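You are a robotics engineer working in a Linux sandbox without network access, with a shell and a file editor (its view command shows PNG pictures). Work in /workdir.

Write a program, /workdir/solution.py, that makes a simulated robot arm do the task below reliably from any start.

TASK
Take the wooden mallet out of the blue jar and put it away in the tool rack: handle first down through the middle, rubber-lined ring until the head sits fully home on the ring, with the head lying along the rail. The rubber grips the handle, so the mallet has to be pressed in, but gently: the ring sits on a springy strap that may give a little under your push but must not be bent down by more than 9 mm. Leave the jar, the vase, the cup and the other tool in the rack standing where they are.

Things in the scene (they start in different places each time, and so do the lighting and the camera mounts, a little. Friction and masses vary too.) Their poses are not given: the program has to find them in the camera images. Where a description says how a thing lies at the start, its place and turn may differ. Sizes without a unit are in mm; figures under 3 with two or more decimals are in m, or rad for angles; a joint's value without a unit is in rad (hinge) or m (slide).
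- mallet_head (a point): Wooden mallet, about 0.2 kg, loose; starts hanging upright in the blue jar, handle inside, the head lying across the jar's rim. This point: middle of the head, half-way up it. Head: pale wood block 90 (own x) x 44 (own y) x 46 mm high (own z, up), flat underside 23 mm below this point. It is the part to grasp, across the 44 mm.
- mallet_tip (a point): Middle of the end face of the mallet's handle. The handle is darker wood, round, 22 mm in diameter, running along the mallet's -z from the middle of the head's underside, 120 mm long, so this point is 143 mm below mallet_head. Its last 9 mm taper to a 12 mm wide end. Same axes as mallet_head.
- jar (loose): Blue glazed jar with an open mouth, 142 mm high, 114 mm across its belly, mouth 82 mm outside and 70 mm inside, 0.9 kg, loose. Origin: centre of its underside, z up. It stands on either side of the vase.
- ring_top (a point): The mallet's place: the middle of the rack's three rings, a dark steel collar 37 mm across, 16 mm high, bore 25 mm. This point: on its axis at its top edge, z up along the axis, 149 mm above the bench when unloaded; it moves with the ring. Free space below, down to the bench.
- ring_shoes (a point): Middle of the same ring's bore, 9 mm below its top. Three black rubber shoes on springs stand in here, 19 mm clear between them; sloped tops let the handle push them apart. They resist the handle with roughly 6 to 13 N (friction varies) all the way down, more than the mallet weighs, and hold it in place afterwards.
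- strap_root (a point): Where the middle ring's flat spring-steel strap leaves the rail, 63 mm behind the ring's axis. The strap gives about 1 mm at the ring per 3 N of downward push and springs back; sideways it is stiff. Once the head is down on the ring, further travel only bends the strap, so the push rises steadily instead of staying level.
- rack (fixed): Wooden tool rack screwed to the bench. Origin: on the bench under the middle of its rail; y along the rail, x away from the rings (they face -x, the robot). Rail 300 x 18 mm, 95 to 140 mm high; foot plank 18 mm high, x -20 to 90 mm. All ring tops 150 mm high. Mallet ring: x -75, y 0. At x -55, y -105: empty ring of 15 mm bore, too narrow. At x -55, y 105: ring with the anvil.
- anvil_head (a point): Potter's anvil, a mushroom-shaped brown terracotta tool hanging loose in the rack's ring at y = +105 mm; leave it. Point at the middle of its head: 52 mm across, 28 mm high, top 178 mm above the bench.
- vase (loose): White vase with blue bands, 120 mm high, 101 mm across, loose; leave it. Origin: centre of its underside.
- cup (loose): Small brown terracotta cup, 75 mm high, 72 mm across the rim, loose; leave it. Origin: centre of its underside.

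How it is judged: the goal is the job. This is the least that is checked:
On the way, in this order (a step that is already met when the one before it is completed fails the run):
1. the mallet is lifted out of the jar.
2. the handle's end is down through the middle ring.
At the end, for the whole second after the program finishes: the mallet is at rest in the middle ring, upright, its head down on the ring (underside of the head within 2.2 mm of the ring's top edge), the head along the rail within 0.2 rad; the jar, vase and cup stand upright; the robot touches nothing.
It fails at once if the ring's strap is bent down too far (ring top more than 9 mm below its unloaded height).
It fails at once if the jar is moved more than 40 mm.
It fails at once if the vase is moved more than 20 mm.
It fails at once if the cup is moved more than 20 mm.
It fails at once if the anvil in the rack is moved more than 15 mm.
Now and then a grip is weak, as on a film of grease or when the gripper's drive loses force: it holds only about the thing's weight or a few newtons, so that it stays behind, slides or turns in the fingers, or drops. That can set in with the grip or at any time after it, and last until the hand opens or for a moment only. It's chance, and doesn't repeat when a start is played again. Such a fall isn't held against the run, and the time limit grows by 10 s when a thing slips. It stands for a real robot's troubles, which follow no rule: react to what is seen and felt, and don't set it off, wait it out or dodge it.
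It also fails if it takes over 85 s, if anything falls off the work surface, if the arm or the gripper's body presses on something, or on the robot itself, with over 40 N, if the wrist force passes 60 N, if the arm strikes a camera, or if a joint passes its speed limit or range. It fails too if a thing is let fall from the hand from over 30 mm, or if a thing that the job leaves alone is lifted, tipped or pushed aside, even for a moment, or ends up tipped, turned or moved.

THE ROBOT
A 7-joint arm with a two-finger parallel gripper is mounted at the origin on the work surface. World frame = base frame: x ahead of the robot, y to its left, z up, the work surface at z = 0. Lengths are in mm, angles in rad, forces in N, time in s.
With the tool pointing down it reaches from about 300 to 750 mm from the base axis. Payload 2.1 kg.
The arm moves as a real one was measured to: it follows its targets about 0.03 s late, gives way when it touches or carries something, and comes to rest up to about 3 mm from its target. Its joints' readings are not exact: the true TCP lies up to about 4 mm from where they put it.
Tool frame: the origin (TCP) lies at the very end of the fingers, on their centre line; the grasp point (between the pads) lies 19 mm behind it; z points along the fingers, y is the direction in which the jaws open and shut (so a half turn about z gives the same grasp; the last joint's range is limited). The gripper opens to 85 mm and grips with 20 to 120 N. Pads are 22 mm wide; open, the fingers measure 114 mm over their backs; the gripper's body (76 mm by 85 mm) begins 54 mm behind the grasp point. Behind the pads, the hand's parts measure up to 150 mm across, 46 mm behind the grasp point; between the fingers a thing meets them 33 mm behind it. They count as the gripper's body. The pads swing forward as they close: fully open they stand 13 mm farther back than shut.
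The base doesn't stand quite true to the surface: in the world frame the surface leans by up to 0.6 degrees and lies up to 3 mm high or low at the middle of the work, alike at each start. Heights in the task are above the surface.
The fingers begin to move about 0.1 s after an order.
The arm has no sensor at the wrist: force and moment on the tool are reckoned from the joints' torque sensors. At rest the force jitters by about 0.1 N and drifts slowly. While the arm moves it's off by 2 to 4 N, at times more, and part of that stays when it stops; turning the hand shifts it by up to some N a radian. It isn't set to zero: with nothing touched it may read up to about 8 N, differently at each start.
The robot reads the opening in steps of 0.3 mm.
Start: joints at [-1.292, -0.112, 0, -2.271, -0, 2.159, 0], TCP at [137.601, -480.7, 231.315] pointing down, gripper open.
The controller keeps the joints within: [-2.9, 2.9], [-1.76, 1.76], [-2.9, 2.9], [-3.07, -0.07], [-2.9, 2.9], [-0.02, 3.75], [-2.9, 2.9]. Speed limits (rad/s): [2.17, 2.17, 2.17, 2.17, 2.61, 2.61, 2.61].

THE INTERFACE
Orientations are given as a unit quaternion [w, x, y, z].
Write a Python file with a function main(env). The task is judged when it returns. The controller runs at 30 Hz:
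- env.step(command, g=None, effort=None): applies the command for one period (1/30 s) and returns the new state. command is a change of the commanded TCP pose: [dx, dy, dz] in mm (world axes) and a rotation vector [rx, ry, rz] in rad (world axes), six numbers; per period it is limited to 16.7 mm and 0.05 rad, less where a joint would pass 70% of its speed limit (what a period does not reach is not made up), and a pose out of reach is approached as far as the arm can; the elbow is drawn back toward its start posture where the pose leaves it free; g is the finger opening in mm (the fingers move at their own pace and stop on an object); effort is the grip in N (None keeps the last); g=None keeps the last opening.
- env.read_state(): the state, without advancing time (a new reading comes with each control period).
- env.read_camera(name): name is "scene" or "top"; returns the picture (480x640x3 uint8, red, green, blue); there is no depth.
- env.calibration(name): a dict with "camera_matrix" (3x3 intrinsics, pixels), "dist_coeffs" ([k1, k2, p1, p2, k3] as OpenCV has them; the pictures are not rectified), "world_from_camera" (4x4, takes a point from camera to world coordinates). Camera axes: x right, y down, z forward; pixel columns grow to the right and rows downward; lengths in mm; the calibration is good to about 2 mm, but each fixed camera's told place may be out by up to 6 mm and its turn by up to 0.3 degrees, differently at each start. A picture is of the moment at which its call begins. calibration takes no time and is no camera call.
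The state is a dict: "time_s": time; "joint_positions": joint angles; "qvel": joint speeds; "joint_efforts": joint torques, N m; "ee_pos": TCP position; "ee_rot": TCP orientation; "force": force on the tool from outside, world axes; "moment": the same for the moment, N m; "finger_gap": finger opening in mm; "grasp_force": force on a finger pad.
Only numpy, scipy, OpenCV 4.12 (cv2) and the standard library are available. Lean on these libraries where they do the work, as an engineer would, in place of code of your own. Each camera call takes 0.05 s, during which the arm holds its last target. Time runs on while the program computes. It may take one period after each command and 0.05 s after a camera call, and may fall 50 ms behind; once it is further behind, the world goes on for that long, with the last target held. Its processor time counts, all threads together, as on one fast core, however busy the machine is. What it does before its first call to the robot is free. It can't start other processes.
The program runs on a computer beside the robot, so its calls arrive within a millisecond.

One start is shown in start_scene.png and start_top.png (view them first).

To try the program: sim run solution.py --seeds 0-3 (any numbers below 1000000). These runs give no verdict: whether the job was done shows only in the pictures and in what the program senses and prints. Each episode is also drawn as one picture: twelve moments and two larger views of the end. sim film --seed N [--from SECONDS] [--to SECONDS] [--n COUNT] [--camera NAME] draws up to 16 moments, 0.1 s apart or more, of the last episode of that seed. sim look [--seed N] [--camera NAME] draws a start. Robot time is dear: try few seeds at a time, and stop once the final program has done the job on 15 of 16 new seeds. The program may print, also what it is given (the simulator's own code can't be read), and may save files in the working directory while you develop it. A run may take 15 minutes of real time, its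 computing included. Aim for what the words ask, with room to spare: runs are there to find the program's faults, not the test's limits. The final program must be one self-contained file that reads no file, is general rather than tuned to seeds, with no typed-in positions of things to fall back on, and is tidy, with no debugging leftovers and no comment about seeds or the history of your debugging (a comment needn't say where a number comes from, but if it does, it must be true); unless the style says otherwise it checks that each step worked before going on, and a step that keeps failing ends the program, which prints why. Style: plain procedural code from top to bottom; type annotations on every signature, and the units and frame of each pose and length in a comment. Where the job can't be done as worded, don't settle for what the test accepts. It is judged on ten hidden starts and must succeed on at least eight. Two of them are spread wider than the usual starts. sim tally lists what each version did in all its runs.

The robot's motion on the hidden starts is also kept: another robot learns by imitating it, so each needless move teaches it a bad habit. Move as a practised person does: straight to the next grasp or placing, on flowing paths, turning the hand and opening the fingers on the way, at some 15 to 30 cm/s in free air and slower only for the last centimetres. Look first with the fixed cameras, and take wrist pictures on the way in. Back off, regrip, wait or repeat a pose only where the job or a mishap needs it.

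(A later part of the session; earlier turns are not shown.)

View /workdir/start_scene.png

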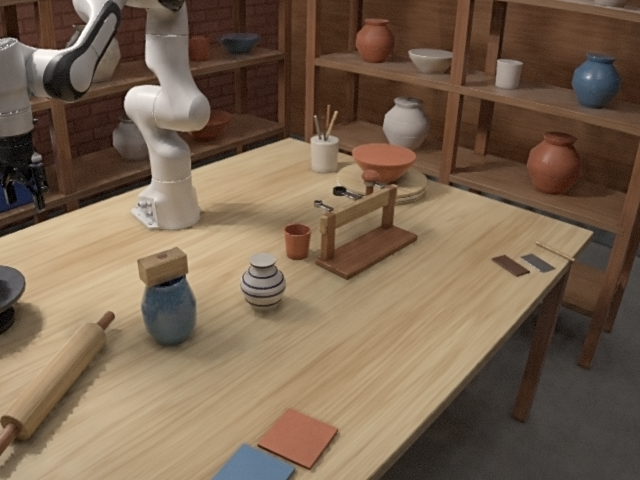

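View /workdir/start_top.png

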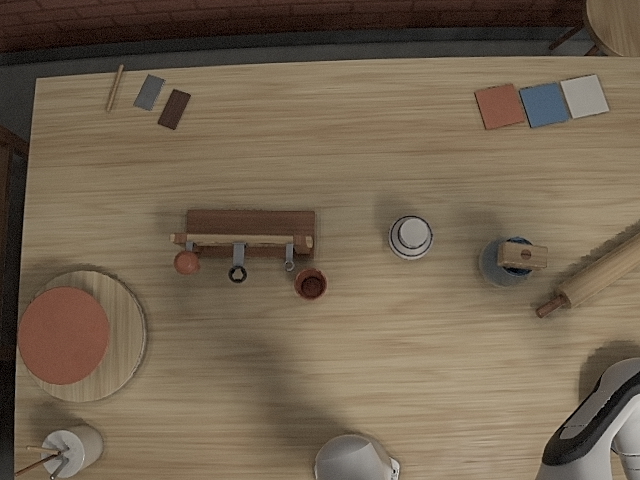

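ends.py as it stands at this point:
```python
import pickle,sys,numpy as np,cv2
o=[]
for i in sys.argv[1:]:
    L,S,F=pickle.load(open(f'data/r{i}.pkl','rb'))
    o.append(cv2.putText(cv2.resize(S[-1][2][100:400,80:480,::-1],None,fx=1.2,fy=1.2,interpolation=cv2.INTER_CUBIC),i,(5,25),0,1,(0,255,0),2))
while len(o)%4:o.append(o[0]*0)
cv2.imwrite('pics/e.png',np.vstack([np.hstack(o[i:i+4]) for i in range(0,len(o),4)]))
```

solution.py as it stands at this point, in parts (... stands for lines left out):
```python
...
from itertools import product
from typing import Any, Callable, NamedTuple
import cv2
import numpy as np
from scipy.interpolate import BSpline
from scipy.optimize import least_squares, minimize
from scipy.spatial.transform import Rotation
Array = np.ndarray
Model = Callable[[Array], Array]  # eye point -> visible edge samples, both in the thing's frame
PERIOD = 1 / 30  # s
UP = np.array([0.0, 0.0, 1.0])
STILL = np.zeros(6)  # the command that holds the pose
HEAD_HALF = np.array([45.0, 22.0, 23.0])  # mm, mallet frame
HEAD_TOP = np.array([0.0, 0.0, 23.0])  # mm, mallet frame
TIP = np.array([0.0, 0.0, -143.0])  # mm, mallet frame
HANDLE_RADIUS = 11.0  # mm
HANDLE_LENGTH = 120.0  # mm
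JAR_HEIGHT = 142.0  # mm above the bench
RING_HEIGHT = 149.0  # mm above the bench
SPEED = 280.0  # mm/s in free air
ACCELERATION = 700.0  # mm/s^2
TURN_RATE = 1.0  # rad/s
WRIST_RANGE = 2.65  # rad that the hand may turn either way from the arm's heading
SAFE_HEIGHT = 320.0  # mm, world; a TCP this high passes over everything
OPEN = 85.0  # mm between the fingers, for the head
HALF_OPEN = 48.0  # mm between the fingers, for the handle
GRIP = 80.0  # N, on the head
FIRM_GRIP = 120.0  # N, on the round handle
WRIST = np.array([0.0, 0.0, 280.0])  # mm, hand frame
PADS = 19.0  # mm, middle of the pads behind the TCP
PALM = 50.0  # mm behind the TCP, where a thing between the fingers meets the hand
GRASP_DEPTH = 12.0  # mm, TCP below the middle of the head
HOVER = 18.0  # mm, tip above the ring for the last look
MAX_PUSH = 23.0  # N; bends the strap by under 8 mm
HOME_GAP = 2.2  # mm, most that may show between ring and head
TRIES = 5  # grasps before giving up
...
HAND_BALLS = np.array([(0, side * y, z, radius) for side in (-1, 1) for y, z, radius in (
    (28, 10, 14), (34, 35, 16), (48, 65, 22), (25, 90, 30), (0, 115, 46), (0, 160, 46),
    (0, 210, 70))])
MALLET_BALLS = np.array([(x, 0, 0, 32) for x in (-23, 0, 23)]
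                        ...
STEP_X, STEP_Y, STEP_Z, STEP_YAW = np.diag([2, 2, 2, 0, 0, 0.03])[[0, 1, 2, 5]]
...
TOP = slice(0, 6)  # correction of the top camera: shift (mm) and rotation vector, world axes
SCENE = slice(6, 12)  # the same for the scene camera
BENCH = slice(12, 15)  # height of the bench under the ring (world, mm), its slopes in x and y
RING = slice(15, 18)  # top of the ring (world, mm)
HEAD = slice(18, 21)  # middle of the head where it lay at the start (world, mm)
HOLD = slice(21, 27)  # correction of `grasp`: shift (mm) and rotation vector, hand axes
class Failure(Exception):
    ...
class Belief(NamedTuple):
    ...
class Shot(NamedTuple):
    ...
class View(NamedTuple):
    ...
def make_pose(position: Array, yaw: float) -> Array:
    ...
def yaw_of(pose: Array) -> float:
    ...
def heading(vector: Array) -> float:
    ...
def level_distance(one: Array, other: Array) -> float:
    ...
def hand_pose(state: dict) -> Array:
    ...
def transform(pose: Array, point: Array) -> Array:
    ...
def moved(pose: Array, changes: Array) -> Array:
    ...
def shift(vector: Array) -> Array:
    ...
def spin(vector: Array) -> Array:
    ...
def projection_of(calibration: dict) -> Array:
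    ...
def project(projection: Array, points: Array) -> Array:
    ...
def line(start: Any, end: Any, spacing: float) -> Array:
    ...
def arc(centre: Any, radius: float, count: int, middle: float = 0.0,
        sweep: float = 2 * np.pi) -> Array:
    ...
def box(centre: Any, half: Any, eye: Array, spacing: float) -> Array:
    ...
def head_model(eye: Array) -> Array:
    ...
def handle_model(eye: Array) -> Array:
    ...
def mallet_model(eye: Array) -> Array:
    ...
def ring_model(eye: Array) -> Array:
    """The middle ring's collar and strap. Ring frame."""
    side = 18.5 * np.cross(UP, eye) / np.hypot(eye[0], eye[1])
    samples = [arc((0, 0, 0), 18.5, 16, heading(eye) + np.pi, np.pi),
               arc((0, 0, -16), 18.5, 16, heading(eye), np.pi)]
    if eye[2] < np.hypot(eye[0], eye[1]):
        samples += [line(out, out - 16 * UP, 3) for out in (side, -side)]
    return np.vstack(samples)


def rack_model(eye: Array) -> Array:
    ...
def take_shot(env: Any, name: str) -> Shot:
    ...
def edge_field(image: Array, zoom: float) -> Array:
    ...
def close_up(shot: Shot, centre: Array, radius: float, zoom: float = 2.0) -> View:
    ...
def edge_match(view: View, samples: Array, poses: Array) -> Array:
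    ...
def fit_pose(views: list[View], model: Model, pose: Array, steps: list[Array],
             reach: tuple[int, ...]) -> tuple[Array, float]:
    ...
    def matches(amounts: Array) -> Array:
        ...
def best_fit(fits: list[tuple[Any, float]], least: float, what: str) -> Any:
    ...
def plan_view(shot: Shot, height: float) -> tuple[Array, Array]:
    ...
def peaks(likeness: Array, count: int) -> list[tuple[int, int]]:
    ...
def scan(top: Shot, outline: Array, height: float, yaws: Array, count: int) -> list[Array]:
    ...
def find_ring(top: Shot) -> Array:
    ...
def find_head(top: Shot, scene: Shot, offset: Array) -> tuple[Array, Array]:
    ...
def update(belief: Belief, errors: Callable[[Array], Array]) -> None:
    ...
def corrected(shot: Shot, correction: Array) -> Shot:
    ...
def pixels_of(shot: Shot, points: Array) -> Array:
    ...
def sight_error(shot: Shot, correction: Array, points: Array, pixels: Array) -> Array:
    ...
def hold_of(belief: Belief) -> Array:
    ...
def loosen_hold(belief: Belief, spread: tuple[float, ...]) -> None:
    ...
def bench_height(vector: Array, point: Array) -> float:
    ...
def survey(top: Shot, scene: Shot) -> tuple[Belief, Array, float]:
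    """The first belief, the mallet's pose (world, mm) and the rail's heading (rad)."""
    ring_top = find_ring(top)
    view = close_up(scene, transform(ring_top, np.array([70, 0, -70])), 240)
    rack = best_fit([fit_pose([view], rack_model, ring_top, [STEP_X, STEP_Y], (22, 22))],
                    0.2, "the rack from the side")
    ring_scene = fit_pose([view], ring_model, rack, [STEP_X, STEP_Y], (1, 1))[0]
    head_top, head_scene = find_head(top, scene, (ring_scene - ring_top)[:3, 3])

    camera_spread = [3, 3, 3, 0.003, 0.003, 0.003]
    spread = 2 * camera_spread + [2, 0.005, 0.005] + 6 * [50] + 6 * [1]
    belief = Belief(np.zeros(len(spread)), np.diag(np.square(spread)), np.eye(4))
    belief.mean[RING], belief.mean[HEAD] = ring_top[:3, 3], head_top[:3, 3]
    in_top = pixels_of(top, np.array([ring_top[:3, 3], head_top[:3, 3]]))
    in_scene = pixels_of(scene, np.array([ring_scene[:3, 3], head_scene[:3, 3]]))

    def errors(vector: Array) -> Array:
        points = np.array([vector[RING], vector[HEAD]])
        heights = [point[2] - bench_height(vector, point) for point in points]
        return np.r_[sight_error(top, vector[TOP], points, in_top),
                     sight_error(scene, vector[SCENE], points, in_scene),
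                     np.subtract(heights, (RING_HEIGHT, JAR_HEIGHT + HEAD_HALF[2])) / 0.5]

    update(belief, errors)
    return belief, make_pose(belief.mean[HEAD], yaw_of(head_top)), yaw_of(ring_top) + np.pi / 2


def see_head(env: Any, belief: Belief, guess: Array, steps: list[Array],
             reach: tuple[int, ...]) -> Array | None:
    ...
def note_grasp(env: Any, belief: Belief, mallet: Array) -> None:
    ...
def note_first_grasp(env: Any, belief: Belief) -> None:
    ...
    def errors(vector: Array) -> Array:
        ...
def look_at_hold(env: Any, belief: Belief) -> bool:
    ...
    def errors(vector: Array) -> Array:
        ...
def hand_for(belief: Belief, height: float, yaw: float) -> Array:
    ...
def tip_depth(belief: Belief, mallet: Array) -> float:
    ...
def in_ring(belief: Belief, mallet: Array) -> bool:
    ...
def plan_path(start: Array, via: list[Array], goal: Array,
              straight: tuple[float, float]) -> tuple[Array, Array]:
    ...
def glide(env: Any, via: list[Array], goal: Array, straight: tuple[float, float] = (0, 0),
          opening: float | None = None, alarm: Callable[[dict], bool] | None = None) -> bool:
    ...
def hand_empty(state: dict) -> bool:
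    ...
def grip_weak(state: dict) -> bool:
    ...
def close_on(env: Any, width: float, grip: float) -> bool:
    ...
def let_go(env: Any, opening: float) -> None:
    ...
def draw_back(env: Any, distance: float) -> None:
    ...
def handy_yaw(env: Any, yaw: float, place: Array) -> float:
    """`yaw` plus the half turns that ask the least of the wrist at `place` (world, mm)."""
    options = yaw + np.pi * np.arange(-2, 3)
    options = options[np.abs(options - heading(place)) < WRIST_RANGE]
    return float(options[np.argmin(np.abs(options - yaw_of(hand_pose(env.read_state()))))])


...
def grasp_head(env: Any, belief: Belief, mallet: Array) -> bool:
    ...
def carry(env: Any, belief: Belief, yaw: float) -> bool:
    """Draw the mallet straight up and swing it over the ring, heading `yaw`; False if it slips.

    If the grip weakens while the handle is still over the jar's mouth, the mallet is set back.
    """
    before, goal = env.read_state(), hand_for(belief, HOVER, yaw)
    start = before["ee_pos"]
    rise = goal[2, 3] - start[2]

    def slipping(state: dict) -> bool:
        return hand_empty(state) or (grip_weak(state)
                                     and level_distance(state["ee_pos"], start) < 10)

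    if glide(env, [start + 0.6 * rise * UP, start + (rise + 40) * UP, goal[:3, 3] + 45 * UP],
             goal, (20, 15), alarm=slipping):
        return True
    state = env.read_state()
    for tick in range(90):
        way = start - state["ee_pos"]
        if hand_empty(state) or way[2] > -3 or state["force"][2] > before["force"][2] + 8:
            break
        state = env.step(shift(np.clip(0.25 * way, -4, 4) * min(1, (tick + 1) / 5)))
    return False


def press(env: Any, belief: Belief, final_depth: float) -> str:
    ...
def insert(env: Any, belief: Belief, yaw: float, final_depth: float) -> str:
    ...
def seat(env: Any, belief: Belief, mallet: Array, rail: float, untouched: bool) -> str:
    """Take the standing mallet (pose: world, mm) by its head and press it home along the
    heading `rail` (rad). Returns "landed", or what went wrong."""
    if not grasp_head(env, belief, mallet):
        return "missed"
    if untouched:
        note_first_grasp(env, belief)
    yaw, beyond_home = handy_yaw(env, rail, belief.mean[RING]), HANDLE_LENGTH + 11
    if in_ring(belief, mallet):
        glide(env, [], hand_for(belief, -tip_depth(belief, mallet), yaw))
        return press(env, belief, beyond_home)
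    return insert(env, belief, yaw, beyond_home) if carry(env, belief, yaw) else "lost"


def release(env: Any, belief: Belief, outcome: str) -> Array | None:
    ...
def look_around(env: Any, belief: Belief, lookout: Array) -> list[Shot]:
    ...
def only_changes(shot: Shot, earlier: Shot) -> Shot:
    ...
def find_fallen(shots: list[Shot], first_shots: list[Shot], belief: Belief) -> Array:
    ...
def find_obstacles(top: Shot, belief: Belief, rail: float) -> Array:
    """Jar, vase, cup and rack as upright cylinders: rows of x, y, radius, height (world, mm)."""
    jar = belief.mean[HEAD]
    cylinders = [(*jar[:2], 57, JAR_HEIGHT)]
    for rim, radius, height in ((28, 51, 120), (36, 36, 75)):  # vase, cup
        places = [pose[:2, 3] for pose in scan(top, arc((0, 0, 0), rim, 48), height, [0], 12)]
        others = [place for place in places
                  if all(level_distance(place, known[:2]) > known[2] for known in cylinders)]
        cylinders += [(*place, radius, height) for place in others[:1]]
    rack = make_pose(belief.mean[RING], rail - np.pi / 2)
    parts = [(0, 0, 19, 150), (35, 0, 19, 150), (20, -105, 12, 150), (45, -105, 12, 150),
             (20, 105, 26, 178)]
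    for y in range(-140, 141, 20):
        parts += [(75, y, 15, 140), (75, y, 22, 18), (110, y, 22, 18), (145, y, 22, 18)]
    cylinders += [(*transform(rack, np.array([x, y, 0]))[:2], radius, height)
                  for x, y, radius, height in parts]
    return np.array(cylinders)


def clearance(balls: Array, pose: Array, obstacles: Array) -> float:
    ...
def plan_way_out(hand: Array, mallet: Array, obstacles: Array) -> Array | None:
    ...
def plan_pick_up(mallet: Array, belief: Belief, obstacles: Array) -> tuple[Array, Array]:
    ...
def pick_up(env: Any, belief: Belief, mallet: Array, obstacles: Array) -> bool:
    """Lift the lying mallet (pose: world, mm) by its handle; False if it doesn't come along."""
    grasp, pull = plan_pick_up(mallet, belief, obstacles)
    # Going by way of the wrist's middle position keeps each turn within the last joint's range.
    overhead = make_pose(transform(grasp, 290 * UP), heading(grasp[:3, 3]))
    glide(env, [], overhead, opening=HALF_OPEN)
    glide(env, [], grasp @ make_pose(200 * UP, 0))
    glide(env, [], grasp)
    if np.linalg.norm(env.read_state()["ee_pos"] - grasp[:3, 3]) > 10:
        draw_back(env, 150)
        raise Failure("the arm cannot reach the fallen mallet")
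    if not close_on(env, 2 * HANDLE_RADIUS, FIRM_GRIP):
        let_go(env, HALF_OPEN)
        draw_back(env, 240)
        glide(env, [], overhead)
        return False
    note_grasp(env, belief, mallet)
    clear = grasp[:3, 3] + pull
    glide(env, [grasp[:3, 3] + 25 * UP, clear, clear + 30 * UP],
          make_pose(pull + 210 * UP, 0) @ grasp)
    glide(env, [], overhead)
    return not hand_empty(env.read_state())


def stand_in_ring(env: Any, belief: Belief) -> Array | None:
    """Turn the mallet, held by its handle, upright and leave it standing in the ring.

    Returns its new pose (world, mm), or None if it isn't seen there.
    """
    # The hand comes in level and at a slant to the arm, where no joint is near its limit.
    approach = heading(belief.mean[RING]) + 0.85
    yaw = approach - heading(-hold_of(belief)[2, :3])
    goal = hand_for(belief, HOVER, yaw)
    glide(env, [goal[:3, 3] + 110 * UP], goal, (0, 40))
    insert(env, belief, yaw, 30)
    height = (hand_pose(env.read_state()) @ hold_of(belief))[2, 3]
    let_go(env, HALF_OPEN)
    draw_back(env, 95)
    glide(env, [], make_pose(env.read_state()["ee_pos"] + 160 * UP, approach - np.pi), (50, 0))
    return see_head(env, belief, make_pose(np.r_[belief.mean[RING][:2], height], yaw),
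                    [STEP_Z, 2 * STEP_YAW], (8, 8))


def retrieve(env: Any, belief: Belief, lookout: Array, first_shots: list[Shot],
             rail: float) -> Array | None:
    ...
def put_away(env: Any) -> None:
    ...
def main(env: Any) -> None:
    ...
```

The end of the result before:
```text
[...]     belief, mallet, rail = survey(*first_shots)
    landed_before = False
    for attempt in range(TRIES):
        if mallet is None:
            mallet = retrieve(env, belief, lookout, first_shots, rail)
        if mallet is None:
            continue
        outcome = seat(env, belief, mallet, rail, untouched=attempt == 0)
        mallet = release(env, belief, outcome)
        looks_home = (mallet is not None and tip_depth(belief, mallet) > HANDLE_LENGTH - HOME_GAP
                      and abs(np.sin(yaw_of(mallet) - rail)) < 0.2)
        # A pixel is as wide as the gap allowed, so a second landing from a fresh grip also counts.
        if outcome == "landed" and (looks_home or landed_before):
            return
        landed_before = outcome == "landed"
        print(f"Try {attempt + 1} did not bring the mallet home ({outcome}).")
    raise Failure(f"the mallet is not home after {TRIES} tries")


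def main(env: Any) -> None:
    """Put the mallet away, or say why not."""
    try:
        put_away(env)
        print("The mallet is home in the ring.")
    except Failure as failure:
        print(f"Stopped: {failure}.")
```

```bash
cd /workdir; python3 - <<'E'
s=open('solution.py').read()
def R(a,b):
    global s
    assert s.count(a)==1,a
    s=s.replace(a,b)
R('''    options = options[np.abs(options - heading(place)) < WRIST_RANGE]
    return float(options[np.argmin(np.abs(options - yaw_of(hand_pose(env.read_state()))))])
''','''    turn = np.abs(options - yaw_of(hand_pose(env.read_state())))
    strain = np.maximum(np.abs(options - heading(place)) - (WRIST_RANGE - 0.2), 0)
    return float(options[np.argmin(turn + 9 * strain)])
''')
R("The middle ring's collar and strap. Ring frame.","Outline of the middle ring's collar. Ring frame.")
R("    parts = [(0, 0, 19","    # Rings with their straps, anvil, rail and foot plank (ring frame's x and y, mm).\n    parts = [(0, 0, 19")
R("(36, 36, 75)):  # vase, cup","(36, 36, 75)):  # vase, cup; mm")
R("    camera_spread = [3, 3, 3, 0.003, 0.003, 0.003]\n","    camera_spread = [3, 3, 3, 0.003, 0.003, 0.003]  # mm and rad\n")
R("    yaw, beyond_home = handy_yaw(env, rail, belief.mean[RING]), HANDLE_LENGTH + 11\n","    yaw = handy_yaw(env, rail, belief.mean[RING])\n    beyond_home = HANDLE_LENGTH + 11  # mm; only reached if the head has slid up the fingers\n")
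R("    insert(env, belief, yaw, 30)\n","    outcome = insert(env, belief, yaw, 30)\n")
R("approach - np.pi), (50, 0))\n","approach - np.pi), (50, 0))\n    if outcome == \"lost\":\n        return None\n")
R("[2, 3]\n    let_go(env, HALF_OPEN)","[2, 3]  # world, mm\n    let_go(env, HALF_OPEN)")
R('    start = before["ee_pos"]\n','    start = before["ee_pos"]  # world, mm\n')
open('solution.py','w').write(s)
E
sim run solution.py --seeds 100-107
```

```text
seed 100: ran (12.7 s, 1.05 s of it while the program computed)
  peaks (forces smoothed over 0.04 s; joint_speed as a share of its limit): {'wrist_N': 16.87, 'joint_speed': 0.52}
  printed:
    The mallet is home in the ring.
seed 101: ran (12.83 s, 1.05 s of it while the program computed)
  peaks (forces smoothed over 0.04 s; joint_speed as a share of its limit): {'wrist_N': 16.56, 'joint_speed': 0.42}
  printed:
    The mallet is home in the ring.
seed 102: ran (13.46 s, 1.01 s of it while the program computed)
  peaks (forces smoothed over 0.04 s; joint_speed as a share of its limit): {'wrist_N': 15.21, 'joint_speed': 0.34}
  printed:
    The mallet is home in the ring.
seed 103: ran (13.24 s, 1.02 s of it while the program computed)
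  peaks (forces smoothed over 0.04 s; joint_speed as a share of its limit): {'wrist_N': 15.01, 'joint_speed': 0.28}
  printed:
    The mallet is home in the ring.
seed 104: ran (13.46 s, 1.14 s of it while the program computed)
  peaks (forces smoothed over 0.04 s; joint_speed as a share of its limit): {'wrist_N': 14.31, 'joint_speed': 0.27}
  printed:
    The mallet is home in the ring.
seed 105: ran (13.38 s, 1.23 s of it while the program computed)
  peaks (forces smoothed over 0.04 s; joint_speed as a share of its limit): {'wrist_N': 13.2, 'joint_speed': 0.29}
  printed:
    The mallet is home in the ring.
seed 106: ran (12.62 s, 0.83 s of it while the program computed)
  peaks (forces smoothed over 0.04 s; joint_speed as a share of its limit): {'wrist_N': 12.61, 'joint_speed': 0.35}
  printed:
    The mallet is home in the ring.
seed 107: ran (13.05 s, 0.87 s of it while the program computed)
  peaks (forces smoothed over 0.04 s; joint_speed as a share of its limit): {'wrist_N': 17.6, 'joint_speed': 0.56}
  printed:
    The mallet is home in the ring.
seed 100 drawn, picture: /workdir/pics/film_91_100.png
seed 101 drawn, picture: /workdir/pics/film_91_101.png
seed 102 drawn, picture: /workdir/pics/film_91_102.png
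seed 103 drawn, picture: /workdir/pics/film_91_103.png
seed 104 drawn, picture: /workdir/pics/film_91_104.png
seed 105 drawn, picture: /workdir/pics/film_91_105.png
seed 106 drawn, picture: /workdir/pics/film_91_106.png
seed 107 drawn, picture: /workdir/pics/film_91_107.png
8 run
```

```bash
cd /workdir; ls pics/film_*_108.png 2>/dev/null || sim run solution.py --seeds 108-115 | grep -v drawn; python3 - <<'E'
import cv2,glob,numpy as np
o=[]
for i in range(100,116):
    im=cv2.imread(glob.glob(f'pics/film_*_{i}.png')[0])
    a=cv2.resize(im[675+110:675+370,600+130:600+430],(480,416),interpolation=cv2.INTER_CUBIC)
    a[-130:,-150:]=im[55:185,65:215]
    o.append(cv2.putText(a,str(i),(5,25),0,.8,(0,255,0),2))
cv2.imwrite('pics/e.png',np.vstack([np.hstack(o[i:i+4]) for i in range(0,16,4)]))
E
sim tally | tail -12
```

View /workdir/pics/e.png

```text
seed 108: ran (13.55 s, 1.0 s of it while the program computed)
  peaks (forces smoothed over 0.04 s; joint_speed as a share of its limit): {'wrist_N': 16.87, 'joint_speed': 0.53}
  printed:
    The mallet is home in the ring.
seed 109: ran (12.93 s, 0.88 s of it while the program computed)
  peaks (forces smoothed over 0.04 s; joint_speed as a share of its limit): {'wrist_N': 14.03, 'joint_speed': 0.57}
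  printed:
    The mallet is home in the ring.
seed 110: ran (12.8 s, 0.95 s of it while the program computed)
  peaks (forces smoothed over 0.04 s; joint_speed as a share of its limit): {'wrist_N': 15.72, 'joint_speed': 0.54}
  printed:
    The mallet is home in the ring.
seed 111: ran (14.58 s, 1.05 s of it while the program computed)
  peaks (forces smoothed over 0.04 s; joint_speed as a share of its limit): {'wrist_N': 17.44, 'joint_speed': 0.48}
  printed:
    Try 1 did not bring the mallet home (lost).
    The mallet is home in the ring.
seed 112: ran (12.96 s, 0.91 s of it while the program computed)
  peaks (forces smoothed over 0.04 s; joint_speed as a share of its limit): {'wrist_N': 12.52, 'joint_speed': 0.42}
  printed:
    The mallet is home in the ring.
seed 113: ran (12.67 s, 0.95 s of it while the program computed)
  peaks (forces smoothed over 0.04 s; joint_speed as a share of its limit): {'wrist_N': 12.69, 'joint_speed': 0.59}
  printed:
    The mallet is home in the ring.
seed 114: ran (13.03 s, 0.95 s of it while the program computed)
  peaks (forces smoothed over 0.04 s; joint_speed as a share of its limit): {'wrist_N': 13.82, 'joint_speed': 0.54}
  printed:
    The mallet is home in the ring.
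seed 115: ran (13.43 s, 1.15 s of it while the program computed)
  peaks (forces smoothed over 0.04 s; joint_speed as a share of its limit): {'wrist_N': 11.76, 'joint_speed': 0.38}
  printed:
    The mallet is home in the ring.
8 run
version 2, grab.py: 23 runs, on seeds 1-23; peak wrist force 0 N, highest fall 0 mm, largest shift of a thing to be left alone 0 mm
version 3, e1.py: 3 runs, on seeds 0-2; peak wrist force 15 N, highest fall 0 mm, largest shift of a thing to be left alone 0 mm
version 4, e1.py: 4 runs, on seeds 1-4; peak wrist force 20 N, highest fall 0 mm, largest shift of a thing to be left alone 0 mm
version 5, dev.py: 8 runs, on seeds 5-12; peak wrist force 18 N, highest fall 0 mm, largest shift of a thing to be left alone 0 mm
version 6, dev.py: 8 runs, on seeds 13-20; peak wrist force 16 N, highest fall 152 mm, largest shift of a thing to be left alone 0 mm
version 7, dev.py: 8 runs, on seeds 8,13-14,16-20; peak wrist force 18 N, highest fall 162 mm, largest shift of a thing to be left alone 0 mm
version 8, dev.py: 4 runs, on seeds 13-14,18,21; peak wrist force 5 N, highest fall 177 mm, largest shift of a thing to be left alone 1 mm
version 9, dev.py: 3 runs, on seeds 13-14,21; peak wrist force 4 N, highest fall 150 mm, largest shift of a thing to be left alone 1 mm
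version 10, dev.py: 3 runs, on seeds 8,12-13; peak wrist force 4 N, highest fall 175 mm, largest shift of a thing to be left alone 0 mm
version 11, dev.py: 1 runs, on seeds 13; peak wrist force 17 N, highest fall 164 mm, largest shift of a thing to be left alone 0 mm
version 12, dev.py: 2 runs, on seeds 12,22; peak wrist force 18 N, highest fall 0 mm, largest shift of a thing to be left alone 0 mm
version 13, solution.py as it stands: 16 runs, on seeds 100-115; peak wrist force 18 N, highest fall 0 mm, largest shift of a thing to be left alone 0 mm
```

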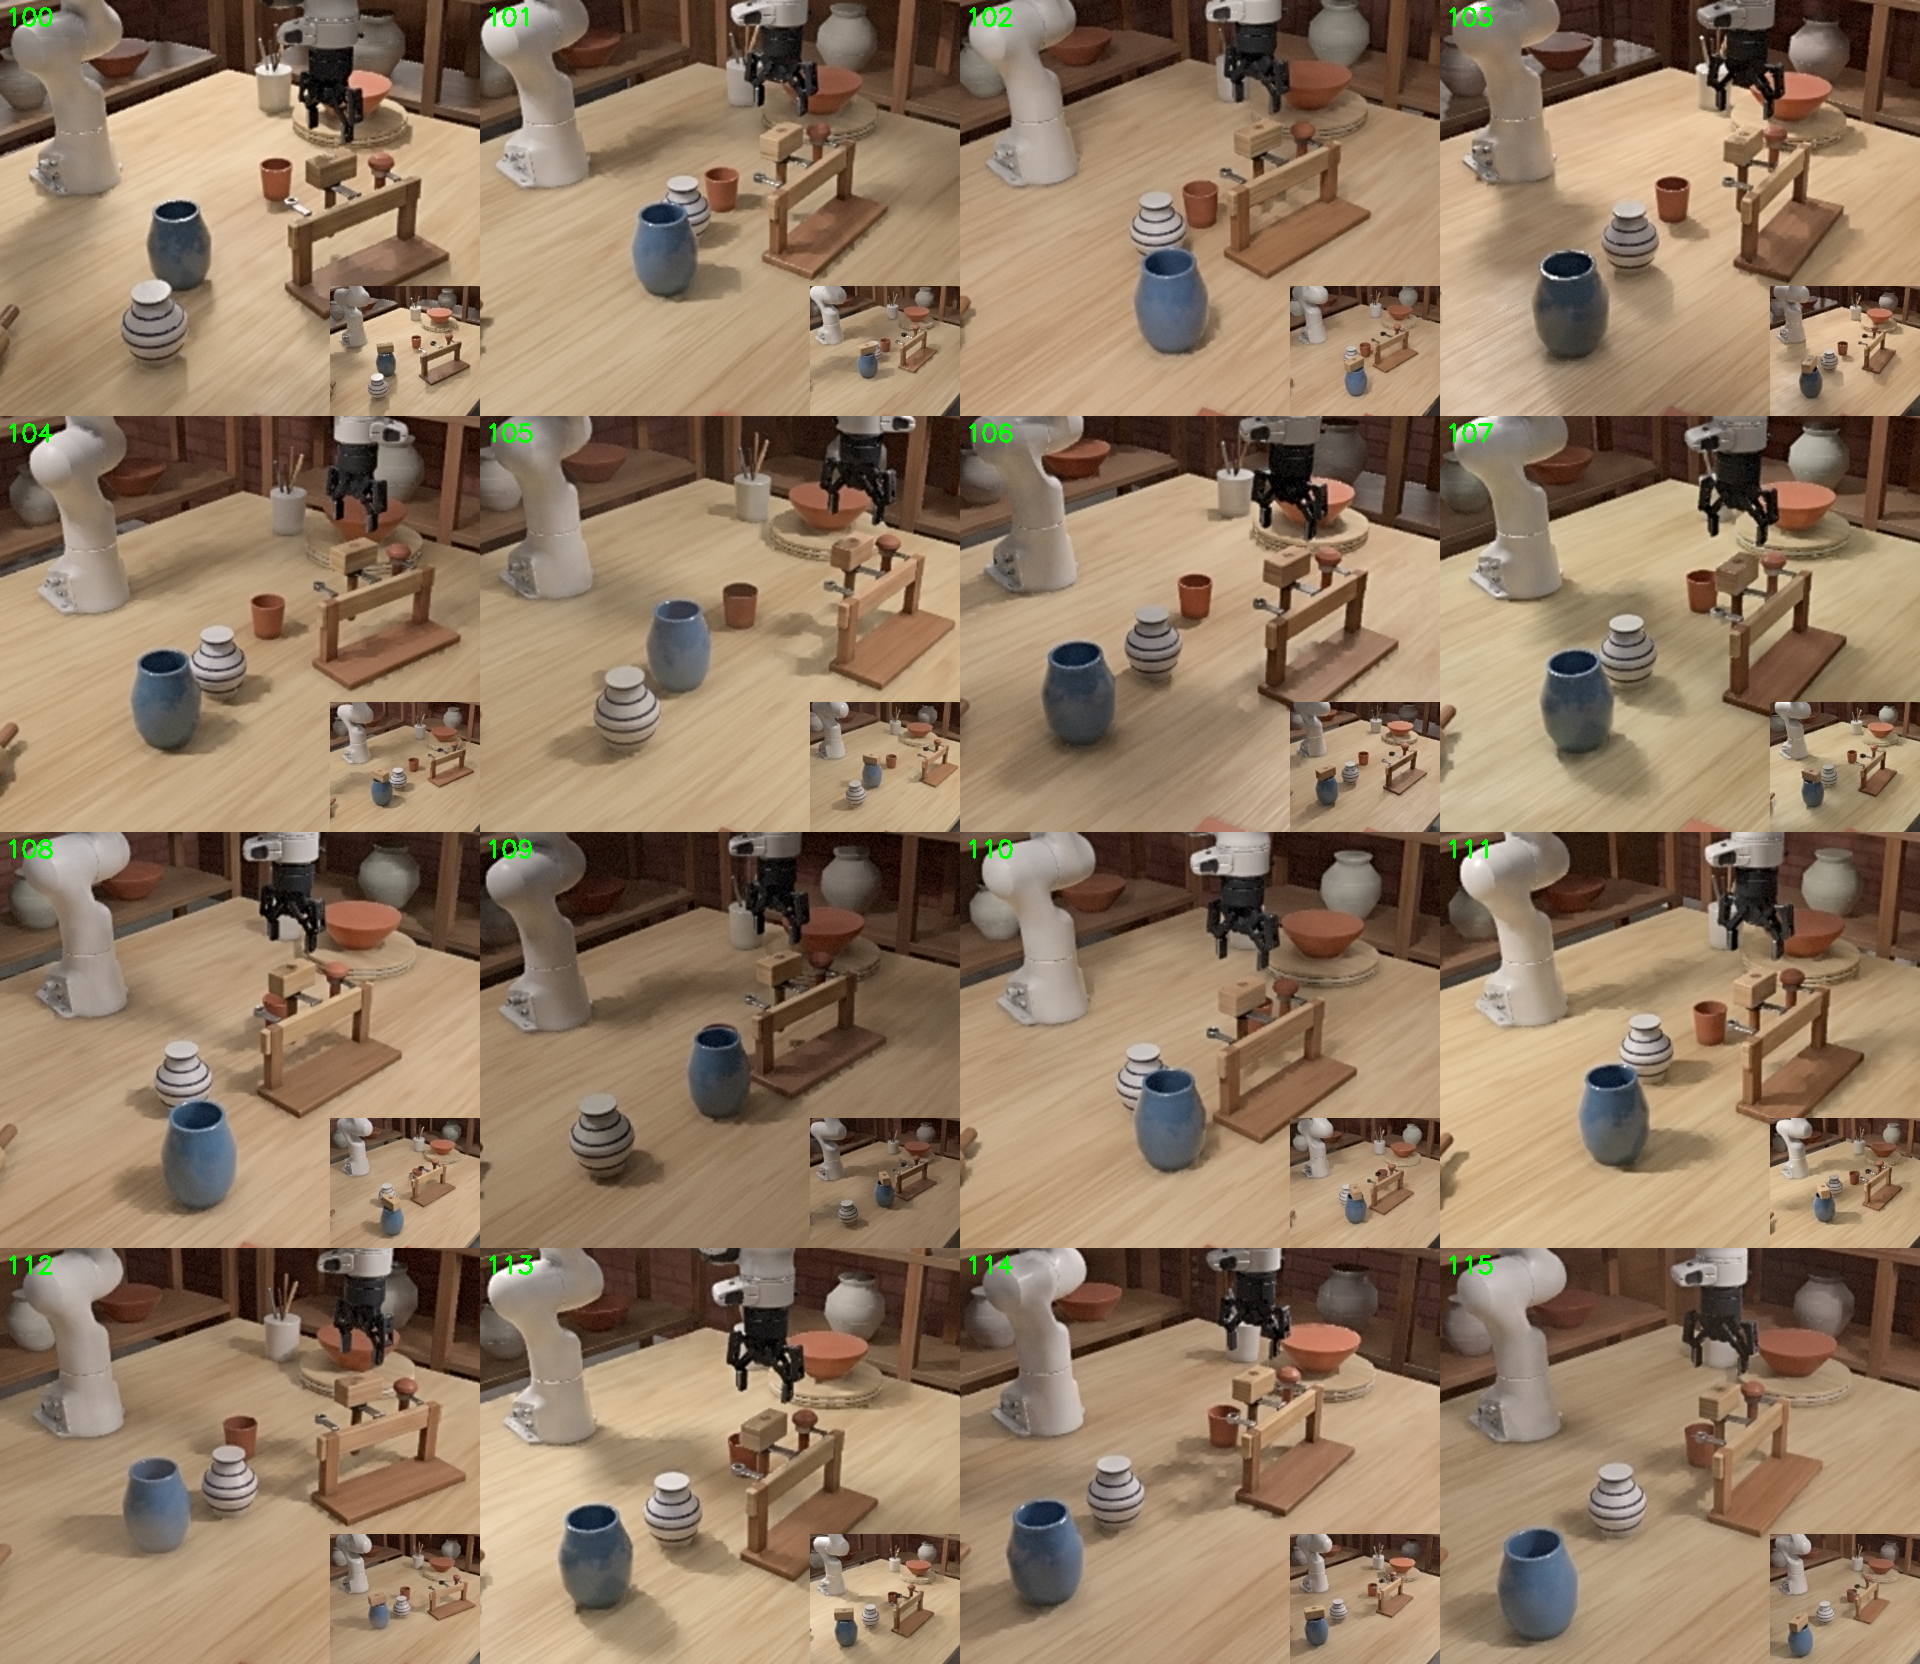

